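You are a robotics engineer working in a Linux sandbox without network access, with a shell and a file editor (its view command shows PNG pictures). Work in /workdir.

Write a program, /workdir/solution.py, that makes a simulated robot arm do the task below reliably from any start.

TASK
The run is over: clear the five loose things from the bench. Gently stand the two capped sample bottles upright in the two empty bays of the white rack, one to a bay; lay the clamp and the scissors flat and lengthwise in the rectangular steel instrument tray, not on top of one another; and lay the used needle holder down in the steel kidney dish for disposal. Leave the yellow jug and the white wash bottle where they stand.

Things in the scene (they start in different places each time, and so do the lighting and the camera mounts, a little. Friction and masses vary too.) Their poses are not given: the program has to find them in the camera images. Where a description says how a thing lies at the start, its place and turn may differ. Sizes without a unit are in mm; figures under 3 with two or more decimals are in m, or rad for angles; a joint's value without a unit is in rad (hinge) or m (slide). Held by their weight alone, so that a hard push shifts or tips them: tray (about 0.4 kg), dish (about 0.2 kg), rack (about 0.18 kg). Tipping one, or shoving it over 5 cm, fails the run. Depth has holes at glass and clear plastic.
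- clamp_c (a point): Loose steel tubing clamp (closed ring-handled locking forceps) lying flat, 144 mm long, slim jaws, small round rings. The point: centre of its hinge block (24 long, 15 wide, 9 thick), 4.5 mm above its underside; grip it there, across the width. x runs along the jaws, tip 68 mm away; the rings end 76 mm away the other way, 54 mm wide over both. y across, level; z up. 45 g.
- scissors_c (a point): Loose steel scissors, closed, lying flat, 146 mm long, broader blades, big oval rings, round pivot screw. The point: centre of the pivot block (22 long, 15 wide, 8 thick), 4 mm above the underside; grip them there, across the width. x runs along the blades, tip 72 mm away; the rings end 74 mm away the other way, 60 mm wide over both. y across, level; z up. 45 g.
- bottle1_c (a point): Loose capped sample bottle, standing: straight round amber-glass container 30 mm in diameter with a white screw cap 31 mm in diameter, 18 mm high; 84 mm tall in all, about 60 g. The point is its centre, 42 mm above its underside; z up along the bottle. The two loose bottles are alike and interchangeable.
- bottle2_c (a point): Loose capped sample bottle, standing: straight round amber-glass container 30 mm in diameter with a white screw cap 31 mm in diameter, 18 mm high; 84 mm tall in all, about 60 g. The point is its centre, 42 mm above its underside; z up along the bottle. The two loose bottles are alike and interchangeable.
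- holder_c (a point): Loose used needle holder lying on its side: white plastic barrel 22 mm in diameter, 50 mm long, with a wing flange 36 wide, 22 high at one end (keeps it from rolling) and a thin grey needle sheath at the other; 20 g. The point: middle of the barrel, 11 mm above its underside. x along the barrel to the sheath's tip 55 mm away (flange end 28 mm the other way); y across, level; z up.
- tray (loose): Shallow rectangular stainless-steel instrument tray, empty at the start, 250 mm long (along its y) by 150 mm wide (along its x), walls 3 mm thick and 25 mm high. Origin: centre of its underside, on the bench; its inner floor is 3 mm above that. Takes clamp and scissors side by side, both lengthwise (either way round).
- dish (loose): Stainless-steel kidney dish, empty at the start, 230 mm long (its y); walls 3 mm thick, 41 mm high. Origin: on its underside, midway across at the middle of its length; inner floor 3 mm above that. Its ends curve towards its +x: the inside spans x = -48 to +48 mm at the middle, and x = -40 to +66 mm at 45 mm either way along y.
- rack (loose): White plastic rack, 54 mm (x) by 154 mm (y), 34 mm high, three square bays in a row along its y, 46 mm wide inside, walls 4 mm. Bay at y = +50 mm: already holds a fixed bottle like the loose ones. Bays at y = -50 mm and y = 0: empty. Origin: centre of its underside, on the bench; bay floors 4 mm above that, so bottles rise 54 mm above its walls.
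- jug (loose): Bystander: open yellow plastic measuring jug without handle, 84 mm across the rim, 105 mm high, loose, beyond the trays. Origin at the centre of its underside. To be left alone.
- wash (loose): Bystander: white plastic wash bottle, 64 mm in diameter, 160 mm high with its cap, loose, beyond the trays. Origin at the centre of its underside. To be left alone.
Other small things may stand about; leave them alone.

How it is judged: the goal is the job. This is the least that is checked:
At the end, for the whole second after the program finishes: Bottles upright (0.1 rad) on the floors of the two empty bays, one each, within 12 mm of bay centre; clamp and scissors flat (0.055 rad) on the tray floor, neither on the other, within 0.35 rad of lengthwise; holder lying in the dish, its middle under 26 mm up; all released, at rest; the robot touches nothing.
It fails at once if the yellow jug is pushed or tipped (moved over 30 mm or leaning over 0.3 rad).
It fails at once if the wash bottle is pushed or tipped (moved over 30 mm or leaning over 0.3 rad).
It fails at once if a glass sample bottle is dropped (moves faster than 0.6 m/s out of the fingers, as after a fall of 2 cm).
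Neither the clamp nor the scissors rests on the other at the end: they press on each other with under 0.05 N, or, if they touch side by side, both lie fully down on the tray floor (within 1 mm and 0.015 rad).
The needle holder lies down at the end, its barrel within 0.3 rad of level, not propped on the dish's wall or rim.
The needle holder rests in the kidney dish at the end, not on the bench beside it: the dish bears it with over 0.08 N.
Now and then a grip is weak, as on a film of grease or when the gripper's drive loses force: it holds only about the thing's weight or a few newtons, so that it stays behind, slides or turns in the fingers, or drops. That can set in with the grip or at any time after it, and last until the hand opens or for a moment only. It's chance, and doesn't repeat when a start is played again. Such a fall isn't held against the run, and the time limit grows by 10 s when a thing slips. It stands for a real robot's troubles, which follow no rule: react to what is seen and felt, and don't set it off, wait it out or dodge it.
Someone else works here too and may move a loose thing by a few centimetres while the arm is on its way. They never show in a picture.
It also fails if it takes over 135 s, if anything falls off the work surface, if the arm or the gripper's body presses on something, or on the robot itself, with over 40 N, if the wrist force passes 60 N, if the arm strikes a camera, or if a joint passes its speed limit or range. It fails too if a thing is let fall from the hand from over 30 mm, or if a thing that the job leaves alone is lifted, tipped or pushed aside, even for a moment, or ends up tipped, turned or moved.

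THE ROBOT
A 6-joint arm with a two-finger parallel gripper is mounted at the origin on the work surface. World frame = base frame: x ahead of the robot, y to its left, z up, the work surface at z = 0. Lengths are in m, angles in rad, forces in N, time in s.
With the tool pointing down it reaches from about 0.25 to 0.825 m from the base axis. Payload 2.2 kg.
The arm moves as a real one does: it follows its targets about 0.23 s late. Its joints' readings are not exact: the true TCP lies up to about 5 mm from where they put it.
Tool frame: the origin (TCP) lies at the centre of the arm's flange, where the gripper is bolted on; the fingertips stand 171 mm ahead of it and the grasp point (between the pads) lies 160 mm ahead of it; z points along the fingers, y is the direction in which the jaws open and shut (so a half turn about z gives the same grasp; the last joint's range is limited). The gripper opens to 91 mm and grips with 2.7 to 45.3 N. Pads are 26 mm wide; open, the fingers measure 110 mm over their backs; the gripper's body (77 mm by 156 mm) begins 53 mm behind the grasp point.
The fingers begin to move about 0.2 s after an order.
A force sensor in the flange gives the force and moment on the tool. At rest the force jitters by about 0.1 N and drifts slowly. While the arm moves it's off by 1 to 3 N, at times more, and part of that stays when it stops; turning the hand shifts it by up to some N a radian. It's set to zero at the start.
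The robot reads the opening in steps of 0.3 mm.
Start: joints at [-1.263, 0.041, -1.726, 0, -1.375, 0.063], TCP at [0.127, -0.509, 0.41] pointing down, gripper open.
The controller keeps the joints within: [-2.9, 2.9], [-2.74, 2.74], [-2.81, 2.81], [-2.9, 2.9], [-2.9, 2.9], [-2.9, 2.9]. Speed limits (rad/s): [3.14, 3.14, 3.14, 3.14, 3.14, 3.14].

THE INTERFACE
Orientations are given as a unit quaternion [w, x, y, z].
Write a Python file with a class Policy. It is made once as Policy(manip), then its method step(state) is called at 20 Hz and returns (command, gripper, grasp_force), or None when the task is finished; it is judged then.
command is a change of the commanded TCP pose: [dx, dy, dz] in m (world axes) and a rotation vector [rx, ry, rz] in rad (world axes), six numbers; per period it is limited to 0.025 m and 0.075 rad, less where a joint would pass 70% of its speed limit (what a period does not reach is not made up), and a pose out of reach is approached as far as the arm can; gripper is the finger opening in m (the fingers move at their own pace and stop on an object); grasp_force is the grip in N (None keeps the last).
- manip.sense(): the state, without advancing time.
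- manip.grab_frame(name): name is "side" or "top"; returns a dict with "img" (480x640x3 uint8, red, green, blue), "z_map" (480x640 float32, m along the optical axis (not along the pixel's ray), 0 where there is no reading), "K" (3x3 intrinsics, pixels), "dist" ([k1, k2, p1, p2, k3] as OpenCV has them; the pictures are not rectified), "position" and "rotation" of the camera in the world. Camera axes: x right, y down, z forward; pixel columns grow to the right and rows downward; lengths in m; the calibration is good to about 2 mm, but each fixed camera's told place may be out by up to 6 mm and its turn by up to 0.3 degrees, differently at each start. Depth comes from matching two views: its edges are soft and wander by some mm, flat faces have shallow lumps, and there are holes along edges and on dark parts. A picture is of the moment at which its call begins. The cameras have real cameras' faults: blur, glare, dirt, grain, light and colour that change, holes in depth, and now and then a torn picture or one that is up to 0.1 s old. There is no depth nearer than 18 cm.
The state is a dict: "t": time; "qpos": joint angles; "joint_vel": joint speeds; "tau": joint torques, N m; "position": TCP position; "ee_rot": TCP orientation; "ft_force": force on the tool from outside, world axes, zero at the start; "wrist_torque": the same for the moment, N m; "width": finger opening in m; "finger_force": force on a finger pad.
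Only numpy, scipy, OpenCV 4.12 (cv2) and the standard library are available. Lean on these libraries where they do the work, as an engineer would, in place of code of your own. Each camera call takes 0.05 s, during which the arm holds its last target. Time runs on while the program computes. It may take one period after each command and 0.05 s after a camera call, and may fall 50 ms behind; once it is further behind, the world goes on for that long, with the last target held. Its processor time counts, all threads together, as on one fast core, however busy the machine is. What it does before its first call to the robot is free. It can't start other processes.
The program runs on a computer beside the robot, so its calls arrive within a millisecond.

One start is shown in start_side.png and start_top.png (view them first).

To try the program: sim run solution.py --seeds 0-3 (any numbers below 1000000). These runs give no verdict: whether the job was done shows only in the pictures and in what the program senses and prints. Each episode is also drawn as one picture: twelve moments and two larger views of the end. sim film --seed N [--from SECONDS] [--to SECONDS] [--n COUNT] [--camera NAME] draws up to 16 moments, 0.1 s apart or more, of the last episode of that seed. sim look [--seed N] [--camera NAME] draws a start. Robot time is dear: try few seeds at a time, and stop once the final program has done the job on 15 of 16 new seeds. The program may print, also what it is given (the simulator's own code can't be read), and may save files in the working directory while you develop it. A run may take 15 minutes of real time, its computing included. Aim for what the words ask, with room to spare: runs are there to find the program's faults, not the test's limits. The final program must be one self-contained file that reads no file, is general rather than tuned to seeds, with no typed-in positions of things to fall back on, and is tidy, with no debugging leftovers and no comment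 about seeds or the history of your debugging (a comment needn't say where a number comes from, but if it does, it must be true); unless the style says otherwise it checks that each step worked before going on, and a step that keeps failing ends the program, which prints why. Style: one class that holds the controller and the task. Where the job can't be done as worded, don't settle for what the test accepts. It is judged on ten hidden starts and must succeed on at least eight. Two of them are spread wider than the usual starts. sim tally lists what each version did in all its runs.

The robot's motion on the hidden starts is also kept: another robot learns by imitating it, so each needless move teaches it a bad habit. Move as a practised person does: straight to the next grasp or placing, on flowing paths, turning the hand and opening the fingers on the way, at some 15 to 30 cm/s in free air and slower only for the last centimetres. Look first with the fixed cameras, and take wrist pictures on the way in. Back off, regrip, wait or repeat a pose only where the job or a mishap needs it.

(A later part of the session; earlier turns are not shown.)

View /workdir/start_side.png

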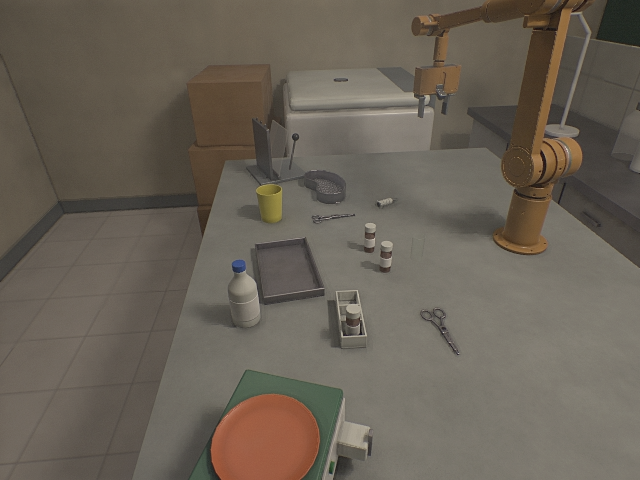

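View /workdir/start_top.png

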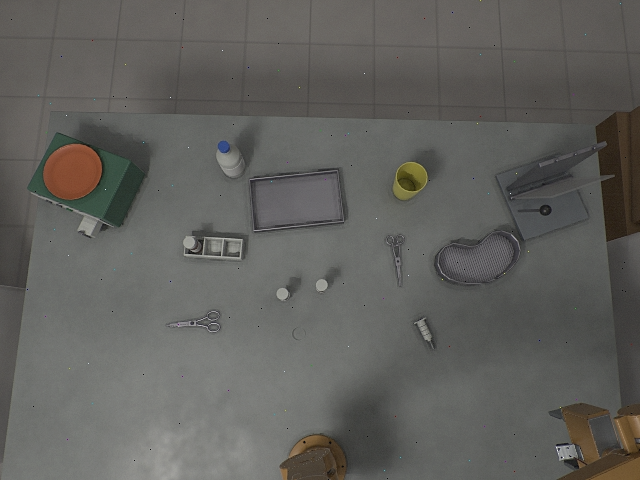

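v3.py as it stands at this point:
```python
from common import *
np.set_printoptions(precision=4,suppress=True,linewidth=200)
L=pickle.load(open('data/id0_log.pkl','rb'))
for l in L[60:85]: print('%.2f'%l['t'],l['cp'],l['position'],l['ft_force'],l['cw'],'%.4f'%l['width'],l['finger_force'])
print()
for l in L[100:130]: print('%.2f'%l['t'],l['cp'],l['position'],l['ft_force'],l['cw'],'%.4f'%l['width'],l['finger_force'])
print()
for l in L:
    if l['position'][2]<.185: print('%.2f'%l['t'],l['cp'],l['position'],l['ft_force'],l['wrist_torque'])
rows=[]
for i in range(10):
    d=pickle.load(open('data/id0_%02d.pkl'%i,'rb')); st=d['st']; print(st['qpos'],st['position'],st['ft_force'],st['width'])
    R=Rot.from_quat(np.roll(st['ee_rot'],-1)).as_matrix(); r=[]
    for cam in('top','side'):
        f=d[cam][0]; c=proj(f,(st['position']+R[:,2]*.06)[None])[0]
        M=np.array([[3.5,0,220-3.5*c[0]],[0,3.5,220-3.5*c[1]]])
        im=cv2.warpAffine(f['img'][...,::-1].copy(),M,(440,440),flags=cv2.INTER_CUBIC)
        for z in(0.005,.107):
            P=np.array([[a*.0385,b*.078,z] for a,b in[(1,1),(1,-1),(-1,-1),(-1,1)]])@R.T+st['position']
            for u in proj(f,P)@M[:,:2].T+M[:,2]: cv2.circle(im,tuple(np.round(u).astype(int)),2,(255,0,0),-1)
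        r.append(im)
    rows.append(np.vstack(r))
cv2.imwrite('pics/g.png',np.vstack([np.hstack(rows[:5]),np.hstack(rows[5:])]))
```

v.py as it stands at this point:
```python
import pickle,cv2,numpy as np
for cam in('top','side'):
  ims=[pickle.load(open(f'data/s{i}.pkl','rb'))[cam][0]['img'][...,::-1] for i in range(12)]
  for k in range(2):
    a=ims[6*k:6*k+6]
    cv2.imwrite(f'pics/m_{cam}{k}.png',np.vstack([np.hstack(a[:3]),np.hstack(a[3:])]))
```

```bash
cd /workdir; cat > part1.py <<'E'
"""Clear the bench: bottles into the rack, clamp and scissors into the tray, holder into the dish.

Things are found by matching point models against the fixed cameras' depth and colour pictures and
are tracked while the arm moves. The hand's outline in the top picture ties that camera to the arm.
All planning is done in the top camera's (levelled) frame; `Policy.offset` converts to the arm's.
"""
from types import SimpleNamespace as Record

import cv2
import numpy as np
from scipy.spatial import cKDTree
from scipy.spatial.transform import Rotation

cv2.setNumThreads(1)

MM = 0.001
PERIOD = 0.05
UP = np.array([0.0, 0.0, 1.0])
BENCH_LOW, BENCH_HIGH = np.array([0.10, -0.66]), np.array([0.90, 0.66])  # searched area


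def wrap(angle, period=2 * np.pi):
    return (angle + period / 2) % period - period / 2


def heading(angle):
    return np.array([np.cos(angle), np.sin(angle)])


def turn(angle):
    return np.array([[np.cos(angle), -np.sin(angle)], [np.sin(angle), np.cos(angle)]])


def to_world(pose, points):
    """Points in the frame of a planar pose (x, y, yaw) -> world."""
    return np.asarray(points) @ turn(pose[2]).T + pose[:2]


def to_local(pose, points):
    return (np.asarray(points) - pose[:2]) @ turn(pose[2])


# ---------------------------------------------------------------- shapes (drawn in mm)

def trace(corners, step=4.0, aside=0.0):
    """Evenly spaced points along a polyline, moved `aside` along its normal."""
    corners = np.asarray(corners, float)
    run = np.r_[0, np.cumsum(np.linalg.norm(np.diff(corners, axis=0), axis=1))]
    at = np.linspace(0, run[-1], max(2, round(run[-1] / step) + 1))
    points = np.c_[np.interp(at, run, corners[:, 0]), np.interp(at, run, corners[:, 1])]
    tangent = np.gradient(points, axis=0)
    return points + aside * tangent[:, ::-1] * [1, -1] / np.linalg.norm(tangent, axis=1)[:, None]


def oval(x, y, a, b):
    angle = np.linspace(0, 2 * np.pi, 25)
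    return np.c_[x + a * np.cos(angle), y + b * np.sin(angle)]


def box(a, b):
    return [(a, b), (-a, b), (-a, -b), (a, -b), (a, b)]


def mirrored(half):
    """Closed outline from its half at y >= 0."""
    return list(half) + [(x, -y) for x, y in half[::-1] if y] + [half[0]]


def traces(lines, step=4.0, aside=(0.0,)):
    return np.vstack([trace(line, step, d) for line in lines for d in aside])


def layer(feature, z, on, off, weight=1.0):
    """Points at height z where `feature` should be high (on) and low (off)."""
    weights = np.r_[np.full(len(on), 0.5 / len(on)), np.full(len(off), -0.5 / len(off))]
    return Record(feature=feature, z=z * MM, points=np.vstack([on, off]) * MM, weights=weights * weight)


def ridge(feature, z, lines, aside, step=4.0, weight=1.0):
    return layer(feature, z, traces(lines, step), traces(lines, step, (-aside, aside)), weight)


def columns(points, top):
    """Outline points with their height: what the hand has to keep clear of."""
    return np.c_[points, np.full(len(points), top)] * MM


def instrument(ring, shank, tip, extra=()):
    x, y, a, b = ring
    wires = [oval(x, y, a, b), oval(x, -y, a, b), shank, [(p, -q) for p, q in shank], *extra]
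    blade = [(8, 0), (tip - 3, 0)]
    strokes = np.vstack([traces(wires, 3), traces([blade], 3, (-2, 2))])
    edges = np.vstack([traces(wires, 3, (-4, 4)), traces([blade], 3, (-7.5, 7.5)), np.zeros((8, 2)),
                       [(tip + 3, 0)] * 4])
    hull = mirrored([(tip + 12, 0), (tip + 8, 14), (-15, 21), (x + a, y + b + 9), (x - a, y + b + 8),
                     (x - a - 12, y), (x - a - 12, 0)])
    detail = layer("detail", 5, strokes, trace(hull))
    return Record(rough=[detail], fine=[layer("shine", 5, strokes, edges)], side=[detail], period=2 * np.pi,
                  solid=columns(np.vstack([strokes[::2], trace(box(12, 7))]), 9), least=0.25)


def make_models():
    """Per kind: layers for the rough search, the fine fit (top) and the side camera, and its outline."""
    def model(rough, solid, least, colour=(), period=2 * np.pi):
        return Record(rough=rough, fine=rough + list(colour), side=rough, period=period, solid=solid, least=least)

    tray = [box(73.5, 123.5)]
    dish = [mirrored([(50, 0), (51, 10), (58, 29), (72, 57), (70, 82), (55, 103), (33, 113), (11, 113),
                      (-12, 99), (-30, 76), (-42, 49), (-49, 20), (-50, 0)])]
    rack = [box(25, 75), [(-25, 25), (25, 25)], [(-25, -25), (25, -25)]]
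    cap = traces([oval(0, 0, r, r) for r in (3, 7, 11)])
    round_cap = trace(oval(0, 0, 22, 22))
    barrel = np.vstack([traces([[(-25, 0), (22, 0)]], 4, (-6, 0, 6)), [(-26, -13), (-26, 13)]])
    holder = mirrored([(55, 0), (55, 4), (25, 11), (-25, 11), (-28, 18), (-28, 0)])
    round_holder = trace(mirrored([(66, 0), (60, 12), (32, 12), (28, 19), (-15, 19), (-22, 27), (-37, 22),
                                   (-37, 0)]))
    lying = [[(-42, 0), (42, 0)]]
    return {
        "tray": model([ridge("height", 25, tray, 12, 8)], columns(traces(tray, 6), 25), 0.45, period=np.pi),
        "dish": model([ridge("height", 41, dish, 13, 8)], columns(traces(dish, 6), 41), 0.45),
        "rack": model([ridge("height", 34, rack, 11, 6, 0.8),
                       layer("height", 88, cap + [0, 50], round_cap + [0, 50], 0.2)],
                      np.vstack([columns(traces(rack, 6, (2,)), 34), columns(trace(oval(0, 50, 15, 15)), 88)]),
                      0.4, [ridge("shine", 34, rack, 4.5)]),
        "bottle": model([layer("height", 84, cap, round_cap)], columns(trace(oval(0, 0, 15.5, 15.5)), 86), 0.5,
                        [layer("shine", 84, trace(oval(0, 0, 13, 13), 2), trace(oval(0, 0, 18, 18), 2))], 0.0),
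        "fallen": model([layer("height", 29, traces([[(26, 0), (40, 0)], [(-22, 0), (0, 0)]], 3, (-7, 0, 7)),
                               trace(box(52, 24)))],
                        columns(traces(lying, 5, (-15, 0, 15)), 31), 0.5),
        "holder": model([layer("height", 21, barrel, round_holder, 0.8),
                         layer("height", 12, trace([(30, 0), (52, 0)]), trace([(-37, 0), (-55, 0)]), 0.2)],
                        columns(trace(holder), 22), 0.55),
        "clamp": instrument((-63, 15, 11, 10.5), [(-13, 4), (-35, 8.5), (-52, 10)], 68, [[(-46, -7), (-46, 7)]]),
        "scissors": instrument((-57, 16, 15, 12), [(-12, 4), (-28, 8), (-41, 13)], 72),
    }


MODELS = make_models()
E
cat > part_vis.py <<'E'
    # ------------------------------------------------------------ cameras

    def look(self, name, count=1):
        """A picture (the median of `count`) with the height above the bench of every pixel."""
        state = self.manip.sense()
        frames = [self.manip.grab_frame(name) for _ in range(count)]
        image, depth = frames[0]["img"], frames[0]["z_map"]
        if count == 3:
            image, depth = (np.maximum(np.minimum(a, b), np.minimum(np.maximum(a, b), c))
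                            for a, b, c in ([f[key] for f in frames] for key in ("img", "z_map")))
        if name not in self.cameras:
            self.cameras[name] = self.level_camera(frames[0], depth)
        camera = self.cameras[name]
        height = np.where(depth > 0, depth * camera.rays[..., 2] + np.float32(camera.place[2]), np.float32("nan"))
        return Record(name=name, camera=camera, state=state, image=image, depth=depth, height=height, maps={})

    @staticmethod
    def level_camera(frame, depth):
        """The camera's told pose, corrected so that the bench it sees is the plane z = 0."""
        pixels = np.mgrid[:depth.shape[0], :depth.shape[1]][::-1].reshape(2, -1).T.astype(np.float32)
        rays = cv2.undistortPoints(pixels[:, None], frame["K"], frame["dist"]).reshape(*depth.shape, 2)
        rays = np.dstack([rays, np.ones_like(depth)])
        rotation, place = Rotation.from_quat(np.roll(frame["rotation"], -1)), np.array(frame["position"])
        points = rotation.apply((rays * depth[..., None])[::4, ::4].reshape(-1, 3)) + place
        points = points[np.all((points[:, :2] > BENCH_LOW) & (points[:, :2] < BENCH_HIGH), axis=1)]
        terms, plane = np.c_[points[:, :2] - place[:2], np.ones(len(points))], np.zeros(3)
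        for band in (0.02, 0.008, 0.005):
            near = np.abs(points[:, 2] - terms @ plane) < band
            plane = np.linalg.lstsq(terms[near], points[near, 2], rcond=None)[0]
        rotation = (Rotation.from_rotvec([-plane[1], plane[0], 0]) * rotation).as_matrix()
        return Record(K=frame["K"], dist=frame["dist"], rotation=rotation, place=place - plane[2] * UP,
                      rays=(rays @ rotation.T).astype(np.float32))

    @staticmethod
    def rectify(view, picture, z, corner, size, cell, interpolation=cv2.INTER_LINEAR):
        """Resample a picture onto the level plane at height z; columns run along x, rows along y."""
        camera = view.camera
        plane = camera.rotation.T @ np.c_[[cell, 0, 0], [0, cell, 0], np.r_[corner, z] - camera.place]
        maps = cv2.initUndistortRectifyMap(camera.K, camera.dist, np.linalg.inv(plane), np.eye(3),
                                           (int(size[0]), int(size[1])), cv2.CV_32FC1)
        return cv2.remap(picture, *maps, interpolation, borderMode=cv2.BORDER_REPLICATE)

    @staticmethod
    def texture(view, feature):
        """Fine contrast scaled by its local strength: signed ("shine") or as a magnitude ("detail")."""
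        if not view.maps:
            grey = cv2.cvtColor(view.image, cv2.COLOR_RGB2GRAY)
            ring = np.array([[1, 1, 1], [1, 0, 1], [1, 1, 1]], np.uint8)
            grey = np.clip(grey, cv2.erode(grey, ring), cv2.dilate(grey, ring)).astype(np.float32)  # hot pixels
            fine = grey - cv2.GaussianBlur(grey, (0, 0), 1.8)
            grain = 1.5 + 2.5 * float(np.median(np.abs(fine[::7, ::7])))
            view.maps["shine"] = np.clip(fine / np.sqrt(cv2.blur(fine * fine, (9, 9)) + grain ** 2), -1.2, 1.2)
            view.maps["detail"] = np.minimum(cv2.blur(np.abs(fine), (3, 3)) / grain, 2) - 1
        return view.maps[feature]

    def evidence(self, view, part, corner, size, cell):
        """Map of a layer's feature (-1 to 1) and of where the layer can be seen at all."""
        height = self.rectify(view, view.height, part.z, corner, size, cell)
        seen = height < part.z + 0.012
        if part.feature == "height":
            band = min(0.3 * part.z, 0.012)
            value = np.clip((height - part.z) / band + 1.7, -1, 1)
        else:
            value = self.rectify(view, self.texture(view, part.feature), part.z, corner, size, cell)
        return np.where(seen, value, 0).astype(np.float32), seen.astype(np.float32)

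    # ------------------------------------------------------------ matching models

    def search(self, view, kind, low, high, angles, count):
        """The best few rough poses of a model whose origin lies between two corners."""
        cell, parts = 0.004, MODELS[kind].rough
        pad = int(max(np.linalg.norm(p.points, axis=1).max() for p in parts) / cell) + 2
        size = np.ceil((high - low) / cell).astype(int) + 2 * pad + 1
        maps = [cv2.blur(self.evidence(view, p, low - pad * cell, size, cell)[0], (2, 2), anchor=(0, 0))
                for p in parts]
        scores = np.zeros((len(angles), size[1] - 2 * pad, size[0] - 2 * pad), np.float32)
        for score, angle in zip(scores, angles):
            for part, values in zip(parts, maps):
                index = np.floor(part.points @ turn(angle).T / cell).astype(int) + pad
                kernel = np.zeros((2 * pad + 1, 2 * pad + 1), np.float32)
                np.add.at(kernel, (index[:, 1], index[:, 0]), part.weights)
                score += cv2.matchTemplate(values, kernel, cv2.TM_CCORR)
        best, poses = scores.max(axis=0), []
        for _ in range(count):
            column, row = cv2.minMaxLoc(best)[3]
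            poses.append(np.r_[low + cell * np.array([column, row]), angles[scores[:, row, column].argmax()]])
            cv2.circle(best, (column, row), 6, -1.0, -1)
        return poses

    def fit(self, view, kind, pose):
        """Polish a pose by pattern search; gives the pose, its score and the share of the model in sight."""
        model, cell = MODELS[kind], 0.0015
        parts = model.fine if view.name == "top" else model.side
        outline = to_world(pose, np.vstack([p.points for p in parts]))
        corner = outline.min(axis=0) - 0.018
        size = np.ceil((np.ptp(outline, axis=0) + 0.036) / cell)
        maps = [self.evidence(view, p, corner, size, cell) for p in parts]
        total = sum(np.abs(p.weights).sum() for p in parts)

        def sample(poses, channel):
            cos, sin = np.cos(poses[:, 2:]), np.sin(poses[:, 2:])
            for part, pair in zip(parts, maps):
                x, y = part.points.T
                u = (poses[:, :1] - corner[0] + cos * x - sin * y) / cell
                v = (poses[:, 1:2] - corner[1] + sin * x + cos * y) / cell
                yield cv2.remap(pair[channel], u.astype(np.float32), v.astype(np.float32), cv2.INTER_LINEAR), part

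        lever = np.linalg.norm(parts[0].points, axis=1).max()
        pattern = np.mgrid[-1:2, -1:2, -1:2].reshape(3, -1).T * [1, 1, bool(model.period) / lever]
        pattern = np.unique(pattern, axis=0)
        pattern = pattern[np.argsort(np.abs(pattern).sum(axis=1))]
        for step in (3, 3, 2, 2, 1, 1, 0.5):
            poses = pose + pattern * step * MM
            scores = sum(values @ part.weights for values, part in sample(poses, 0)) / total
            pose = poses[scores.argmax()]
        seen = sum(values @ np.abs(part.weights) for values, part in sample(pose[None], 1))[0] / total
        return Record(kind=kind, pose=pose, score=scores.max(), seen=seen)

    def candidates(self, view, kind, near=None, count=4):
        """Fits of a model, best first: all over the bench, or within a hand's breadth of a pose."""
        period = MODELS[kind].period
        low, high, angles = BENCH_LOW, BENCH_HIGH, np.arange(0, period or 0.1, np.pi / 24)
        if near is not None:
            low, high = near[:2] - 0.07, near[:2] + 0.07
            angles = near[2] + (np.arange(-5, 6) * np.pi / 24 if period else np.zeros(1))
        fits = [self.fit(view, kind, pose) for pose in self.search(view, kind, low, high, angles, count)]
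        return sorted(fits, key=lambda f: -f.score)

    def measure_hand(self, view):
        """Where the top camera sees the hand's orange body, relative to where the arm puts it.

        Gives the shift and how sharply it is determined in each direction, or None.
        """
        flange, camera = view.state["position"], view.camera
        rotation = Rotation.from_quat(np.roll(view.state["ee_rot"], -1))
        cell, half, play = MM, 140, 20
        corner, size = flange[:2] - half * cell, (2 * half + 1,) * 2
        height = self.rectify(view, view.height, flange[2], corner, size, cell, cv2.INTER_NEAREST)
        colour = self.rectify(view, view.image, flange[2], corner, size, cell).astype(np.float32)
        warmth = (colour[..., 0] - colour[..., 2]) / (colour[..., 0] + colour[..., 2] + 1)
        arm, below = height > flange[2] + 0.012, height < flange[2] - 0.1
        if arm.sum() < 500 or below.sum() < 500 or rotation.apply(UP)[2] > -0.995:
            return None
        grey, orange = np.median(warmth[below][::9]), np.median(warmth[arm][::9])
        seen = 1 - cv2.dilate(arm.astype(np.uint8), np.ones((11, 11))).astype(np.float32)
        observed = np.clip((warmth - grey) / max(orange - grey, 0.1), 0, 1).astype(np.float32)

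        drawn = np.zeros((2 * (half - play) + 1,) * 2, np.uint8)
        for outline, depths, shade in HAND_LOOK:
            points = rotation.apply([(x, y, z) for x, y in outline for z in depths]) * MM + flange - camera.place
            points = points[:, :2] * (flange[2] - camera.place[2]) / points[:, 2:] + camera.place[:2]
            pixels = np.round(((points - corner) / cell - play) * 16).astype(np.int32)
            cv2.fillConvexPoly(drawn, cv2.convexHull(pixels), shade, cv2.LINE_8, 4)
        drawn = cv2.GaussianBlur(drawn.astype(np.float32), (0, 0), 2.0)
        misfit = (cv2.matchTemplate(seen, drawn * drawn, cv2.TM_CCORR)
                  - 2 * cv2.matchTemplate(seen * observed, drawn, cv2.TM_CCORR))
        column, row = cv2.minMaxLoc(misfit)[2]
        if not (2 <= column <= 2 * play - 2 and 2 <= row <= 2 * play - 2):
            return None
        y, x = np.mgrid[-2:3, -2:3].reshape(2, -1)
        bowl = np.linalg.lstsq(np.c_[x * x, y * y, x * y, x, y, np.ones(25)],
                               misfit[row - 2:row + 3, column - 2:column + 3].ravel(), rcond=None)[0]
        sharpness = np.array([[2 * bowl[0], bowl[2]], [bowl[2], 2 * bowl[1]]])
        if np.linalg.eigvalsh(sharpness)[0] < 1:
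            return None
        shift = np.array([column, row]) - play - np.clip(np.linalg.solve(sharpness, bowl[3:5]), -1, 1)
        return shift * cell, sharpness

E
cat > tv.py <<'E'
import time,pickle,sys,numpy as np,cv2
src=open('part1.py').read()+'''
HAND_LOOK=[(box(22,78),(0,90),1),(box(20.5,73.5),(0,),0),(oval(0,0,20,20),(0,-12),1),([(-50,-16),(-50,16),(-22,16),(-22,-16)],(80,100),0)]
class Policy:
    def __init__(s,m): s.manip=m; s.cameras={}
'''+open('part_vis.py').read()
exec(src)
np.set_printoptions(precision=4,suppress=True,linewidth=200)
class M:
    def __init__(s,d): s.d=d; s.i=0
    def sense(s): return s.d.get('st')
    def grab_frame(s,n): s.i+=1; return s.d[n][s.i%len(s.d[n])]
if __name__=='__main__':
  m=M(pickle.load(open('data/id0_00.pkl','rb'))); p=Policy(m); p.look('top',3)
  for i in range(10):
    m.d=pickle.load(open('data/id0_%02d.pkl'%i,'rb'))
    for k in range(2):
        v=p.look('top'); t=time.time(); r=p.measure_hand(v); print(i,m.d['st']['position'],r and (r[0]*1000,np.linalg.eigvalsh(r[1])),'%.3f'%(time.time()-t))
  for i in range(12):
    p=Policy(M(pickle.load(open(f'data/s{i}.pkl','rb')))); t=time.time(); v=p.look('top',3); print('seed',i,time.time()-t); s=p.look('side',3); v1=p.look('top'); s1=p.look('side')
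    for kind in MODELS:
        t=time.time(); c=p.candidates(v,kind,count=5); t1=time.time(); f=p.fit(v1,kind,c[0].pose); t2=time.time(); g=p.candidates(s1,kind,c[0].pose,2); t3=time.time()
        print('  %-8s'%kind,c[0].pose,' '.join('%.2f/%.2f'%(x.score,x.seen) for x in c),'| single',np.round((f.pose-c[0].pose)*1000,1),'%.2f'%f.score,'| side',np.round((g[0].pose-c[0].pose)*1000),'%.2f/%.2f %.2f'%(g[0].score,g[0].seen,g[1].score),'| t %.3f %.3f %.3f'%(t1-t,t2-t1,t3-t2))
E
OMP_NUM_THREADS=1 python3 tv.py
```

```text
0 [ 0.1272 -0.5092  0.4089] (array([ 1.3922, -4.3482]), array([20.5907, 28.7249])) 0.020
0 [ 0.1272 -0.5092  0.4089] (array([ 1.4018, -4.6261]), array([18.0747, 28.6259])) 0.010
1 [ 0.4195 -0.3503  0.2919] (array([ 7.0193, -3.3289]), array([ 6.8575, 15.0711])) 0.010
1 [ 0.4195 -0.3503  0.2919] (array([ 7.1099, -3.3969]), array([ 6.7315, 15.5214])) 0.009
2 [ 0.5996 -0.2507  0.292 ] (array([ 8.9267, -1.5084]), array([20.0277, 22.8735])) 0.009
2 [ 0.5996 -0.2507  0.292 ] (array([ 9.0093, -1.4094]), array([21.9481, 22.9187])) 0.009
3 [ 0.6196 -0.0006  0.2925] (array([ 9.3679, -0.4916]), array([28.1873, 41.0342])) 0.009
3 [ 0.6196 -0.0006  0.2925] (array([ 9.4267, -0.439 ]), array([28.2626, 40.2094])) 0.009
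4 [0.6002 0.0499 0.2918] (array([9.1049, 0.9792]), array([19.0028, 22.0055])) 0.009
4 [0.6002 0.0499 0.2918] (array([8.7954, 0.9738]), array([20.933 , 23.4181])) 0.009
5 [0.5001 0.3494 0.2917] (array([8.9118, 3.0311]), array([29.8585, 38.1931])) 0.010
5 [0.5001 0.3494 0.2917] (array([8.9088, 3.1011]), array([29.7859, 39.0152])) 0.010
6 [0.3603 0.3    0.292 ] (array([10.1058,  5.7145]), array([12.8633, 21.5716])) 0.010
6 [0.3603 0.3    0.292 ] (array([10.0845,  5.645 ]), array([12.8651, 20.8472])) 0.010
7 [0.2701 0.3    0.171 ] (array([7.1915, 4.8127]), array([11.6179, 15.7073])) 0.010
7 [0.2701 0.3    0.171 ] (array([7.097 , 4.7235]), array([11.3342, 15.1717])) 0.009
8 [0.3505 0.2998 0.3726] None 0.002
8 [0.3505 0.2998 0.3726] None 0.002
9 [0.3497 0.2998 0.3714] None 0.003
9 [0.3497 0.2998 0.3714] None 0.002
seed 0 0.10268831253051758
  tray     [ 0.664  -0.231   2.9409] 0.71/1.00 0.42/1.00 0.42/1.00 0.37/1.00 0.34/1.00 | single [ 0.  -1.  -6.4] 0.68 | side [-1.  8. 13.] 0.59/0.93 0.41 | t 0.084 0.003 0.022
  dish     [0.4925 0.406  0.1232] 0.84/1.00 0.37/1.00 0.35/1.00 0.32/1.00 0.31/0.99 | single [  0.    1.  -11.5] 0.81 | side [-1.  7. 23.] 0.88/0.99 0.38 | t 0.164 0.003 0.019
  rack     [0.5975 0.0965 5.9296] 0.64/0.90 0.43/0.98 0.29/0.91 0.28/0.91 0.27/0.91 | single [ 0.   0.  -5.6] 0.60 | side [-2.  6. 28.] 0.42/0.72 0.27 | t 0.172 0.013 0.030
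  bottle   [ 0.367  -0.2625  0.    ] 0.78/0.78 0.77/0.89 0.72/0.75 0.41/0.85 0.29/0.89 | single [0. 0. 0.] 0.77 | side [ 4. 14.  0.] 0.54/0.69 0.26 | t 0.017 0.003 0.004
  fallen   [0.538 0.508 2.653] 0.71/1.00 0.69/1.00 0.67/1.00 0.65/1.00 0.59/1.00 | single [-1.   1.  87.3] 0.70 | side [-15.   6. 253.] 0.77/1.00 0.71 | t 0.076 0.002 0.007
  holder   [0.4915 0.179  3.3255] 0.94/1.00 0.75/0.97 0.66/0.89 0.66/0.90 0.65/0.99 | single [-0.5  0.   7.6] 0.95 | side [ -2.   9. 201.] 0.92/0.99 0.72 | t 0.132 0.002 0.020
  clamp    [ 0.4905 -0.2245  3.7333] 0.51/1.00 0.32/1.00 0.19/0.80 0.18/1.00 0.14/1.00 | single [-0.5 -0.5  0. ] 0.51 | side [ -3.  15. -68.] 0.47/0.98 0.39 | t 0.065 0.002 0.017
  scissors [ 0.4605 -0.0335  0.5428] 0.51/1.00 0.28/1.00 0.20/1.00 0.18/0.89 0.09/1.00 | single [0. 0. 0.] 0.50 | side [  66.   14. -748.] 0.44/0.90 0.43 | t 0.067 0.003 0.014
seed 1 0.0968785285949707
  tray     [0.6145 0.269  0.1856] 0.66/1.00 0.40/1.00 0.39/1.00 0.35/1.00 0.34/0.85 | single [-0.5 -0.5 -9.7] 0.64 | side [  6.   4. -10.] 0.79/0.98 0.46 | t 0.077 0.003 0.022
  dish     [ 0.6105 -0.315   6.2098] 0.77/0.99 0.35/0.99 0.35/0.97 0.34/0.98 0.29/1.00 | single [ 0.   1.5 -7.7] 0.70 | side [ 5.  7. 73.] 0.49/0.80 0.32 | t 0.133 0.003 0.014
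  rack     [ 0.711  -0.053   0.0279] 0.59/0.86 0.43/0.98 0.24/0.87 0.24/0.87 0.22/0.86 | single [0. 0. 0.] 0.58 | side [  5.   2. -17.] 0.33/0.71 0.21 | t 0.116 0.011 0.024
  bottle   [0.4465 0.3645 0.    ] 0.80/0.80 0.70/0.73 0.59/0.63 0.36/0.83 0.30/0.81 | single [0. 0. 0.] 0.70 | side [10. 20.  0.] 0.46/0.56 0.41 | t 0.013 0.002 0.003
  fallen   [ 0.6705 -0.402   3.9619] 0.66/0.99 0.64/0.99 0.63/1.00 0.59/1.00 0.56/1.00 | single [ 0.  -1.5  0. ] 0.64 | side [  4.  27. 785.] 0.69/0.90 0.61 | t 0.058 0.002 0.007
  holder   [0.402  0.1885 4.6745] 0.95/1.00 0.71/0.95 0.71/1.00 0.70/0.97 0.68/0.96 | single [  0.    0.  -22.7] 0.94 | side [ 8.  6. 30.] 0.96/0.99 0.81 | t 0.104 0.003 0.020
  clamp    [ 0.422  -0.3265  3.3039] 0.38/1.00 0.32/1.00 0.14/1.00 0.10/1.00 0.08/0.96 | single [ 0.   0.  -6.3] 0.38 | side [  13.   18. -439.] 0.36/0.80 0.30 | t 0.062 0.002 0.016
  scissors [ 0.5035 -0.0355  6.1202] 0.41/1.00 0.20/1.00 0.14/1.00 0.14/1.00 0.09/0.96 | single [0.  0.  6.4] 0.41 | side [ -1. -12. -59.] 0.47/1.00 0.45 | t 0.065 0.002 0.015
seed 2 0.06069469451904297
  tray     [0.649  0.022  2.9849] 0.69/1.00 0.42/1.00 0.39/1.00 0.38/1.00 0.35/1.00 | single [0.5 0.  9.7] 0.67 | side [4. 8. 6.] 0.65/0.94 0.39 | t 0.057 0.002 0.018
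  dish     [0.5835 0.3615 6.0099] 0.76/0.96 0.33/0.97 0.31/0.98 0.30/1.00 0.28/0.98 | single [ 0.  -1.  11.5] 0.74 | side [ 3.  9. 11.] 0.86/0.95 0.41 | t 0.099 0.002 0.014
  rack     [ 0.4705 -0.4215  6.0381] 0.63/0.87 0.42/0.94 0.26/0.81 0.26/0.88 0.25/0.87 | single [0. 0. 0.] 0.59 | side [ 8. 22. 28.] 0.33/0.65 0.24 | t 0.122 0.009 0.021
  bottle   [ 0.3815 -0.308   0.    ] 0.75/0.78 0.68/0.75 0.64/0.66 0.38/0.76 0.29/0.80 | single [0. 0. 0.] 0.73 | side [ 5. 16.  0.] 0.55/0.66 0.52 | t 0.012 0.002 0.003
  fallen   [ 0.468  -0.361   4.5379] 0.67/0.83 0.67/0.97 0.66/1.00 0.65/0.99 0.63/0.96 | single [ 0. -2.  0.] 0.64 | side [  3.  16. 122.] 0.60/0.81 0.60 | t 0.057 0.002 0.005
  holder   [0.481  0.0485 4.9666] 0.92/1.00 0.72/0.92 0.70/1.00 0.70/1.00 0.67/0.92 | single [-0.5 -1.  22.7] 0.83 | side [  4.  11. -61.] 0.91/0.96 0.86 | t 0.102 0.002 0.016
  clamp    [ 0.502  -0.1775  3.4034] 0.45/0.98 0.38/1.00 0.38/1.00 0.16/1.00 0.15/0.97 | single [0. 0. 0.] 0.45 | side [   7.   10. -302.] 0.39/0.97 0.39 | t 0.059 0.002 0.016
  scissors [0.413  0.3895 2.2574] 0.59/1.00 0.27/0.98 0.16/1.00 0.10/0.98 0.08/1.00 | single [0. 0. 0.] 0.57 | side [ 2.  4. -6.] 0.65/1.00 0.59 | t 0.060 0.003 0.012
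seed 3 0.0487062931060791
  tray     [0.6355 0.276  0.0225] 0.68/0.99 0.41/0.99 0.40/1.00 0.38/0.99 0.38/1.00 | single [ 0.  -0.5 -3.2] 0.67 | side [-2. 12. 16.] 0.75/0.96 0.44 | t 0.057 0.002 0.015
  dish     [ 0.5545 -0.355   6.0903] 0.83/1.00 0.39/0.99 0.37/1.00 0.34/1.00 0.32/1.00 | single [ 0.5  1.  -3.8] 0.83 | side [-1. 15. 15.] 0.45/0.80 0.35 | t 0.098 0.002 0.016
  rack     [ 0.619  -0.1255  0.0112] 0.64/0.91 0.43/0.98 0.30/0.92 0.29/0.92 0.29/0.92 | single [-0.5  0.   0. ] 0.57 | side [-3.  5.  0.] 0.32/0.64 0.27 | t 0.115 0.009 0.023
  bottle   [ 0.6195 -0.075   0.    ] 0.74/0.81 0.73/0.74 0.72/0.73 0.31/0.87 0.30/0.85 | single [ 0.  -0.5  0. ] 0.74 | side [-4. -4.  0.] 0.59/0.78 0.56 | t 0.011 0.002 0.003
  fallen   [ 0.5965 -0.459   3.6565] 0.70/1.00 0.67/0.99 0.67/1.00 0.63/0.98 0.63/0.97 | single [  0.    0.  -87.3] 0.72 | side [  6.  40. 847.] 0.67/0.98 0.62 | t 0.054 0.001 0.005
  holder   [0.5015 0.0615 0.9314] 0.96/1.00 0.77/1.00 0.76/0.98 0.71/0.97 0.66/0.93 | single [ -2.5  -3.  -45.5] 0.92 | side [ -9.   6. -68.] 0.87/1.00 0.73 | t 0.096 0.002 0.016
  clamp    [0.371  0.2155 3.9082] 0.37/1.00 0.24/1.00 0.23/1.00 0.10/1.00 0.09/1.00 | single [0. 0. 0.] 0.37 | side [-1.  6. 12.] 0.71/0.99 0.63 | t 0.058 0.002 0.018
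  scissors [ 0.4265 -0.3865  4.9293] 0.37/1.00 0.20/1.00 0.12/1.00 0.11/0.99 0.09/1.00 | single [-0.5  0.  -6.4] 0.37 | side [ -4.  -6. -29.] 0.48/0.97 0.46 | t 0.059 0.002 0.012
seed 4 0.05695796012878418
  tray     [0.7075 0.0645 2.9656] 0.71/1.00 0.44/1.00 0.43/0.99 0.42/0.98 0.39/1.00 | single [ 0.  -0.5  0. ] 0.67 | side [ 6.  6. 10.] 0.54/0.77 0.33 | t 0.064 0.003 0.017
  dish     [0.4495 0.4435 6.0872] 0.79/1.00 0.38/1.00 0.34/1.00 0.30/1.00 0.29/1.00 | single [ 0.  -0.5  0. ] 0.74 | side [  6.   9. -11.] 0.88/0.98 0.46 | t 0.098 0.002 0.015
  rack     [ 0.543  -0.3485 -0.0223] 0.63/0.90 0.39/0.95 0.27/0.89 0.26/0.88 0.25/0.89 | single [0.  0.5 0. ] 0.57 | side [ 9. 12. -6.] 0.28/0.64 0.18 | t 0.122 0.010 0.022
  bottle   [0.503 0.104 0.   ] 0.87/0.86 0.80/0.84 0.65/0.83 0.38/0.80 0.36/0.96 | single [-0.5  0.   0. ] 0.81 | side [ 9. 10.  0.] 0.70/0.75 0.45 | t 0.013 0.002 0.003
  fallen   [0.504  0.5445 3.0106] 0.70/1.00 0.68/0.99 0.65/1.00 0.60/1.00 0.58/1.00 | single [  1.5   0.  -34.9] 0.70 | side [-1. -2.  0.] 0.74/0.96 0.73 | t 0.068 0.001 0.005
  holder   [0.434  0.189  3.5191] 0.96/1.00 0.69/0.91 0.68/0.85 0.65/0.89 0.62/0.97 | single [ 0.5 -1.  -7.6] 0.92 | side [  7.   7. 108.] 0.94/0.98 0.79 | t 0.102 0.003 0.018
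  clamp    [ 0.551  -0.028   5.2172] 0.27/1.00 0.15/1.00 0.13/0.97 0.11/1.00 0.09/1.00 | single [ 0.   0.  -6.3] 0.27 | side [  8.  -2. -58.] 0.34/0.88 0.31 | t 0.060 0.003 0.018
  scissors [ 0.5495 -0.0255  5.2168] 0.40/1.00 0.17/1.00 0.08/1.00 0.07/1.00 0.06/1.00 | single [0. 0. 0.] 0.41 | side [  6.   2. -35.] 0.34/0.84 0.28 | t 0.061 0.003 0.013
seed 5 0.06679534912109375
  tray     [ 0.561  -0.3585  3.0493] 0.69/1.00 0.40/1.00 0.38/1.00 0.34/0.95 0.29/1.00 | single [ 0.5 -0.5  6.4] 0.66 | side [ 6. 13. 26.] 0.33/0.72 0.24 | t 0.068 0.002 0.015
  dish     [0.608  0.0695 5.9946] 0.81/0.99 0.39/0.98 0.35/1.00 0.34/0.99 0.33/1.00 | single [-0.5 -0.5 -3.8] 0.80 | side [ 3.  8. 46.] 0.67/0.92 0.37 | t 0.095 0.002 0.014
  rack     [0.5655 0.2505 6.0884] 0.61/0.86 0.42/0.98 0.25/0.88 0.25/0.87 0.25/0.88 | single [ 0.  -0.5  0. ] 0.57 | side [ 1.  7. -6.] 0.38/0.61 0.16 | t 0.117 0.009 0.022
  bottle   [ 0.511  -0.1545  0.    ] 0.83/0.83 0.71/0.76 0.50/0.59 0.38/0.85 0.38/0.80 | single [0.  0.5 0. ] 0.78 | side [ 3. 24.  0.] 0.48/0.54 0.36 | t 0.012 0.002 0.003
  fallen   [0.6805 0.156  5.3494] 0.67/0.99 0.65/1.00 0.60/1.00 0.59/1.00 0.58/1.00 | single [  0.5  -1.  -43.7] 0.62 | side [-26.  14. 620.] 0.73/0.98 0.68 | t 0.052 0.001 0.005
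  holder   [ 0.406  -0.2645  4.5891] 0.98/1.00 0.71/0.99 0.67/0.98 0.66/0.99 0.65/0.92 | single [-0.5 -0.5  0. ] 0.94 | side [ 3. 15. 76.] 0.85/0.95 0.74 | t 0.100 0.002 0.018
  clamp    [0.3485 0.3785 0.4492] 0.57/0.99 0.25/0.99 0.14/1.00 0.09/0.99 0.07/0.94 | single [0. 0. 0.] 0.57 | side [-3. -1. 12.] 0.76/0.98 0.63 | t 0.061 0.002 0.017
  scissors [0.5055 0.0635 1.1781] 0.38/0.99 0.33/0.99 0.18/1.00 0.16/0.96 0.15/0.88 | single [0. 0. 0.] 0.38 | side [-1. -4. 96.] 0.56/0.98 0.53 | t 0.063 0.002 0.014
seed 6 0.06301403045654297
  tray     [ 0.6635 -0.243  -0.0451] 0.71/1.00 0.41/0.99 0.40/1.00 0.36/1.00 0.29/0.90 | single [ 0.  -0.5 -6.4] 0.68 | side [0. 9. 3.] 0.45/0.87 0.25 | t 0.083 0.004 0.025
  dish     [0.645  0.1145 6.1791] 0.79/0.99 0.34/1.00 0.34/1.00 0.33/0.99 0.30/0.97 | single [0.  0.5 3.8] 0.77 | side [ 2. 11.  0.] 0.73/0.90 0.53 | t 0.107 0.002 0.014
  rack     [0.513  0.404  0.2451] 0.61/0.88 0.41/0.98 0.24/0.88 0.24/0.89 0.24/0.89 | single [0. 0. 0.] 0.56 | side [ 4.  7. -6.] 0.57/0.79 0.31 | t 0.136 0.013 0.027
  bottle   [0.41  0.294 0.   ] 0.80/0.81 0.74/0.75 0.69/0.76 0.39/0.87 0.31/0.83 | single [-0.5  0.   0. ] 0.74 | side [3. 4. 0.] 0.72/0.88 0.62 | t 0.017 0.003 0.004
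  fallen   [0.7165 0.1965 2.3213] 0.65/1.00 0.63/0.98 0.60/0.98 0.59/0.98 0.58/0.88 | single [ -1.5   1.  -43.7] 0.61 | side [-31.  25. 742.] 0.61/0.86 0.57 | t 0.063 0.002 0.006
  holder   [ 0.4935 -0.043   4.2591] 0.96/1.00 0.75/0.95 0.70/0.94 0.67/0.99 0.67/0.96 | single [  0.    0.  -22.7] 0.92 | side [ 1.  7. 61.] 0.81/0.83 0.67 | t 0.101 0.002 0.016
  clamp    [ 0.378  -0.248   4.3009] 0.52/1.00 0.21/1.00 0.17/0.97 0.15/0.97 0.13/1.00 | single [0. 0. 0.] 0.47 | side [ -9. -17.   0.] 0.56/1.00 0.54 | t 0.061 0.003 0.017
  scissors [0.416  0.1605 3.8089] 0.32/1.00 0.31/1.00 0.13/1.00 0.09/0.96 0.09/0.97 | single [0. 0. 0.] 0.28 | side [ 7. 10.  0.] 0.62/0.97 0.55 | t 0.059 0.002 0.013
seed 7 0.04932975769042969
  tray     [ 0.4885 -0.309   3.0332] 0.73/1.00 0.40/1.00 0.38/1.00 0.33/1.00 0.31/1.00 | single [0.  0.5 3.2] 0.69 | side [  8.   6. -10.] 0.40/0.77 0.28 | t 0.059 0.002 0.015
  dish     [0.56   0.3945 0.1922] 0.85/1.00 0.39/0.99 0.38/1.00 0.34/0.99 0.34/0.98 | single [ 0.5  0.  -3.8] 0.81 | side [  9.  14. -15.] 0.85/0.93 0.39 | t 0.101 0.002 0.015
  rack     [ 0.676  -0.069   6.1355] 0.60/0.90 0.40/0.99 0.24/0.91 0.24/0.90 0.24/0.91 | single [0. 0. 0.] 0.59 | side [ 8. 11. 17.] 0.38/0.67 0.23 | t 0.128 0.011 0.023
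  bottle   [ 0.512  -0.0985  0.    ] 0.84/0.86 0.82/0.82 0.67/0.71 0.30/0.80 0.28/0.77 | single [-0.5  0.   0. ] 0.73 | side [11. 16.  0.] 0.59/0.66 0.35 | t 0.013 0.002 0.003
  fallen   [0.6005 0.4985 2.6878] 0.76/1.00 0.72/1.00 0.71/1.00 0.70/1.00 0.66/1.00 | single [  1.5  -3.  -61.1] 0.74 | side [-31.  14. 873.] 0.60/0.85 0.44 | t 0.057 0.002 0.005
  holder   [ 0.326  -0.3895  1.6259] 0.97/1.00 0.76/0.97 0.73/0.93 0.72/0.94 0.69/0.88 | single [-0.5  1.  -7.6] 0.96 | side [ 15. -13.   0.] 0.74/0.91 0.67 | t 0.103 0.002 0.018
  clamp    [0.3165 0.3905 1.24  ] 0.48/1.00 0.36/1.00 0.17/1.00 0.15/1.00 0.13/1.00 | single [0. 0. 0.] 0.47 | side [ 5.  1. -6.] 0.67/0.99 0.57 | t 0.072 0.002 0.019
  scissors [0.5355 0.1795 0.195 ] 0.52/1.00 0.18/1.00 0.17/1.00 0.15/1.00 0.14/0.85 | single [0. 0. 0.] 0.51 | side [ 5.  9. -6.] 0.55/1.00 0.46 | t 0.066 0.002 0.014
seed 8 0.05086779594421387
  tray     [0.6905 0.023  0.1116] 0.71/1.00 0.42/1.00 0.39/1.00 0.38/1.00 0.33/1.00 | single [0.5 0.  0. ] 0.68 | side [-1.  8.  6.] 0.55/0.84 0.36 | t 0.063 0.002 0.017
  dish     [ 0.564  -0.3645  6.2059] 0.83/1.00 0.37/1.00 0.36/0.99 0.35/1.00 0.28/1.00 | single [-0.5  0.   7.7] 0.79 | side [ 2. 17. 23.] 0.36/0.70 0.30 | t 0.106 0.003 0.015
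  rack     [0.4675 0.368  6.1076] 0.62/0.89 0.42/0.98 0.26/0.89 0.26/0.90 0.25/0.89 | single [0.  0.  5.6] 0.60 | side [  0.   6. -11.] 0.60/0.84 0.32 | t 0.136 0.009 0.025
  bottle   [ 0.3955 -0.1685  0.    ] 0.83/0.85 0.72/0.73 0.70/0.80 0.40/0.89 0.37/0.87 | single [ 0.  -0.5  0. ] 0.73 | side [ 4. 18.  0.] 0.64/0.68 0.36 | t 0.013 0.002 0.003
  fallen   [ 0.604  -0.4735  3.4034] 0.69/0.99 0.67/0.99 0.61/1.00 0.57/1.00 0.56/0.99 | single [ -3.   -1.5 -43.7] 0.72 | side [ -0.   4. 253.] 0.60/0.77 0.51 | t 0.060 0.002 0.006
  holder   [ 0.382   0.229  -0.0379] 0.96/1.00 0.75/0.98 0.73/0.97 0.72/0.98 0.71/0.95 | single [ 1.  -1.5 53. ] 0.94 | side [1. 6. 8.] 0.94/1.00 0.73 | t 0.105 0.003 0.020
  clamp    [ 0.4145 -0.3295  0.555 ] 0.60/1.00 0.40/1.00 0.18/1.00 0.16/0.93 0.13/1.00 | single [0. 0. 0.] 0.59 | side [ -3.  -7. -29.] 0.45/0.93 0.40 | t 0.063 0.002 0.017
  scissors [ 0.499  -0.0545  5.3541] 0.57/0.98 0.27/1.00 0.14/0.99 0.11/1.00 0.11/0.99 | single [ 0.   0.  -6.4] 0.57 | side [-1.  4.  6.] 0.52/0.99 0.48 | t 0.060 0.002 0.012
seed 9 0.04808974266052246
  tray     [ 0.5895 -0.265   0.1084] 0.67/1.00 0.39/1.00 0.37/0.96 0.35/1.00 0.29/1.00 | single [-0.5  0.   0. ] 0.65 | side [ 4.  4. 23.] 0.46/0.80 0.31 | t 0.070 0.003 0.021
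  dish     [0.5215 0.419  0.2465] 0.82/0.95 0.36/0.99 0.36/0.95 0.32/0.94 0.32/0.99 | single [-0.5 -0.5  3.8] 0.76 | side [1. 8. 4.] 0.89/0.99 0.40 | t 0.108 0.002 0.015
  rack     [0.6025 0.0615 5.9711] 0.61/0.85 0.39/0.92 0.28/0.92 0.28/0.92 0.28/0.92 | single [0. 0. 0.] 0.55 | side [-0.  3.  6.] 0.44/0.73 0.33 | t 0.130 0.010 0.022
  bottle   [0.619 0.109 0.   ] 0.67/0.81 0.66/0.71 0.65/0.79 0.33/0.75 0.30/0.81 | single [0.5 0.  0. ] 0.68 | side [-2. -7.  0.] 0.72/0.93 0.60 | t 0.011 0.002 0.003
  fallen   [0.594  0.3965 5.2098] 0.70/1.00 0.69/0.96 0.67/1.00 0.66/1.00 0.65/1.00 | single [-1.   1.5 61.1] 0.66 | side [-11.  16.  87.] 0.81/0.98 0.75 | t 0.051 0.001 0.005
  holder   [ 0.394  -0.2505  1.5708] 0.95/1.00 0.77/0.93 0.75/0.97 0.73/0.96 0.71/0.98 | single [-0.5 -0.5 22.7] 0.95 | side [  6.  -4. 184.] 0.80/1.00 0.71 | t 0.101 0.002 0.018
  clamp    [0.5045 0.0635 4.8621] 0.46/1.00 0.36/1.00 0.14/1.00 0.14/0.88 0.11/1.00 | single [ 0.   0.  -6.3] 0.45 | side [ 0.  0. 23.] 0.66/0.98 0.53 | t 0.063 0.002 0.017
  scissors [0.5135 0.2355 5.6095] 0.56/1.00 0.26/1.00 0.11/1.00 0.10/0.95 0.07/1.00 | single [0. 0. 0.] 0.53 | side [-1.  1. 18.] 0.65/0.99 0.48 | t 0.065 0.002 0.013
seed 10 0.05493617057800293
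  tray     [ 0.5125 -0.393   3.0075] 0.64/1.00 0.38/1.00 0.37/1.00 0.34/0.99 0.32/1.00 | single [-1.   0.5  0. ] 0.64 | side [  3.  10. -10.] 0.43/0.80 0.31 | t 0.061 0.002 0.017
  dish     [0.45   0.405  0.2005] 0.82/0.99 0.38/1.00 0.33/0.99 0.33/1.00 0.31/1.00 | single [ -1.    0.  -19.2] 0.79 | side [ 2. 15.  8.] 0.87/0.98 0.35 | t 0.099 0.002 0.014
  rack     [ 0.6665 -0.0715  6.1635] 0.61/0.90 0.41/0.98 0.35/0.92 0.25/0.89 0.24/0.90 | single [0.  0.5 0. ] 0.59 | side [ 3. 17. 50.] 0.34/0.61 0.18 | t 0.120 0.009 0.020
  bottle   [ 0.369 -0.274  0.   ] 0.84/0.83 0.81/0.83 0.64/0.70 0.42/0.89 0.37/0.91 | single [0.5 0.  0. ] 0.77 | side [2. 5. 0.] 0.59/0.73 0.50 | t 0.011 0.002 0.003
  fallen   [ 0.4595  0.5195 -0.1659] 0.69/0.98 0.69/0.98 0.63/1.00 0.62/1.00 0.61/1.00 | single [ 1.   0.  -8.7] 0.68 | side [  14.    3. -428.] 0.83/0.99 0.72 | t 0.061 0.001 0.005
  holder   [0.4225 0.2085 0.    ] 0.93/1.00 0.70/0.99 0.69/1.00 0.69/0.99 0.68/0.93 | single [ -0.5   1.5 -22.7] 0.93 | side [ -2.  15. -78.] 0.86/0.96 0.69 | t 0.100 0.003 0.019
  clamp    [0.5225 0.1085 1.6766] 0.39/1.00 0.31/1.00 0.22/1.00 0.14/0.95 0.13/1.00 | single [0. 0. 0.] 0.39 | side [  3.   4. -29.] 0.65/1.00 0.59 | t 0.063 0.003 0.018
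  scissors [0.338 0.27  4.955] 0.46/1.00 0.25/1.00 0.16/1.00 0.15/1.00 0.02/0.96 | single [-0.5  0.  -6.4] 0.45 | side [-2.  8. -6.] 0.64/0.99 0.55 | t 0.061 0.003 0.012
seed 11 0.060965776443481445
  tray     [ 0.568  -0.096   2.9624] 0.64/0.99 0.40/1.00 0.39/0.99 0.35/1.00 0.22/0.56 | single [-0.5  1.  -6.4] 0.57 | side [11.  3. -3.] 0.54/0.92 0.34 | t 0.059 0.002 0.015
  dish     [ 0.599  -0.3795  6.0559] 0.82/0.98 0.39/0.98 0.36/0.99 0.30/0.99 0.30/1.00 | single [0. 0. 0.] 0.79 | side [12. 10. 57.] 0.45/0.81 0.27 | t 0.096 0.002 0.013
  rack     [0.4275 0.4405 0.0112] 0.62/0.89 0.42/0.98 0.24/0.89 0.23/0.88 0.23/0.89 | single [0.  0.  5.6] 0.59 | side [13.  3. -6.] 0.62/0.80 0.31 | t 0.115 0.009 0.020
  bottle   [ 0.4245 -0.2385  0.    ] 0.80/0.82 0.74/0.85 0.69/0.75 0.38/0.82 0.33/0.78 | single [0. 0. 0.] 0.73 | side [11. 15.  0.] 0.56/0.67 0.28 | t 0.011 0.002 0.003
  fallen   [ 0.619  -0.493   3.1591] 0.67/0.99 0.64/0.98 0.62/1.00 0.61/0.99 0.60/1.00 | single [-2.   0.5 -0. ] 0.67 | side [  -7.  -24. -716.] 0.47/0.90 0.44 | t 0.052 0.001 0.005
  holder   [0.536  0.238  0.4003] 0.95/1.00 0.76/0.98 0.75/0.95 0.74/0.94 0.73/0.95 | single [ 0.   1.  -7.6] 0.92 | side [  8.   4. -78.] 0.91/0.95 0.71 | t 0.097 0.002 0.016
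  clamp    [ 0.4105 -0.098   1.4462] 0.56/0.93 0.35/1.00 0.31/1.00 0.14/0.95 0.05/0.96 | single [ 0.5  0.  -6.3] 0.55 | side [15. 13.  6.] 0.62/0.99 0.59 | t 0.057 0.002 0.016
  scissors [ 0.4415 -0.3535  5.5683] 0.56/1.00 0.31/0.95 0.17/1.00 0.09/0.92 0.07/0.96 | single [0. 0. 0.] 0.54 | side [  38.  -56. -516.] 0.29/0.89 0.26 | t 0.062 0.002 0.012
```

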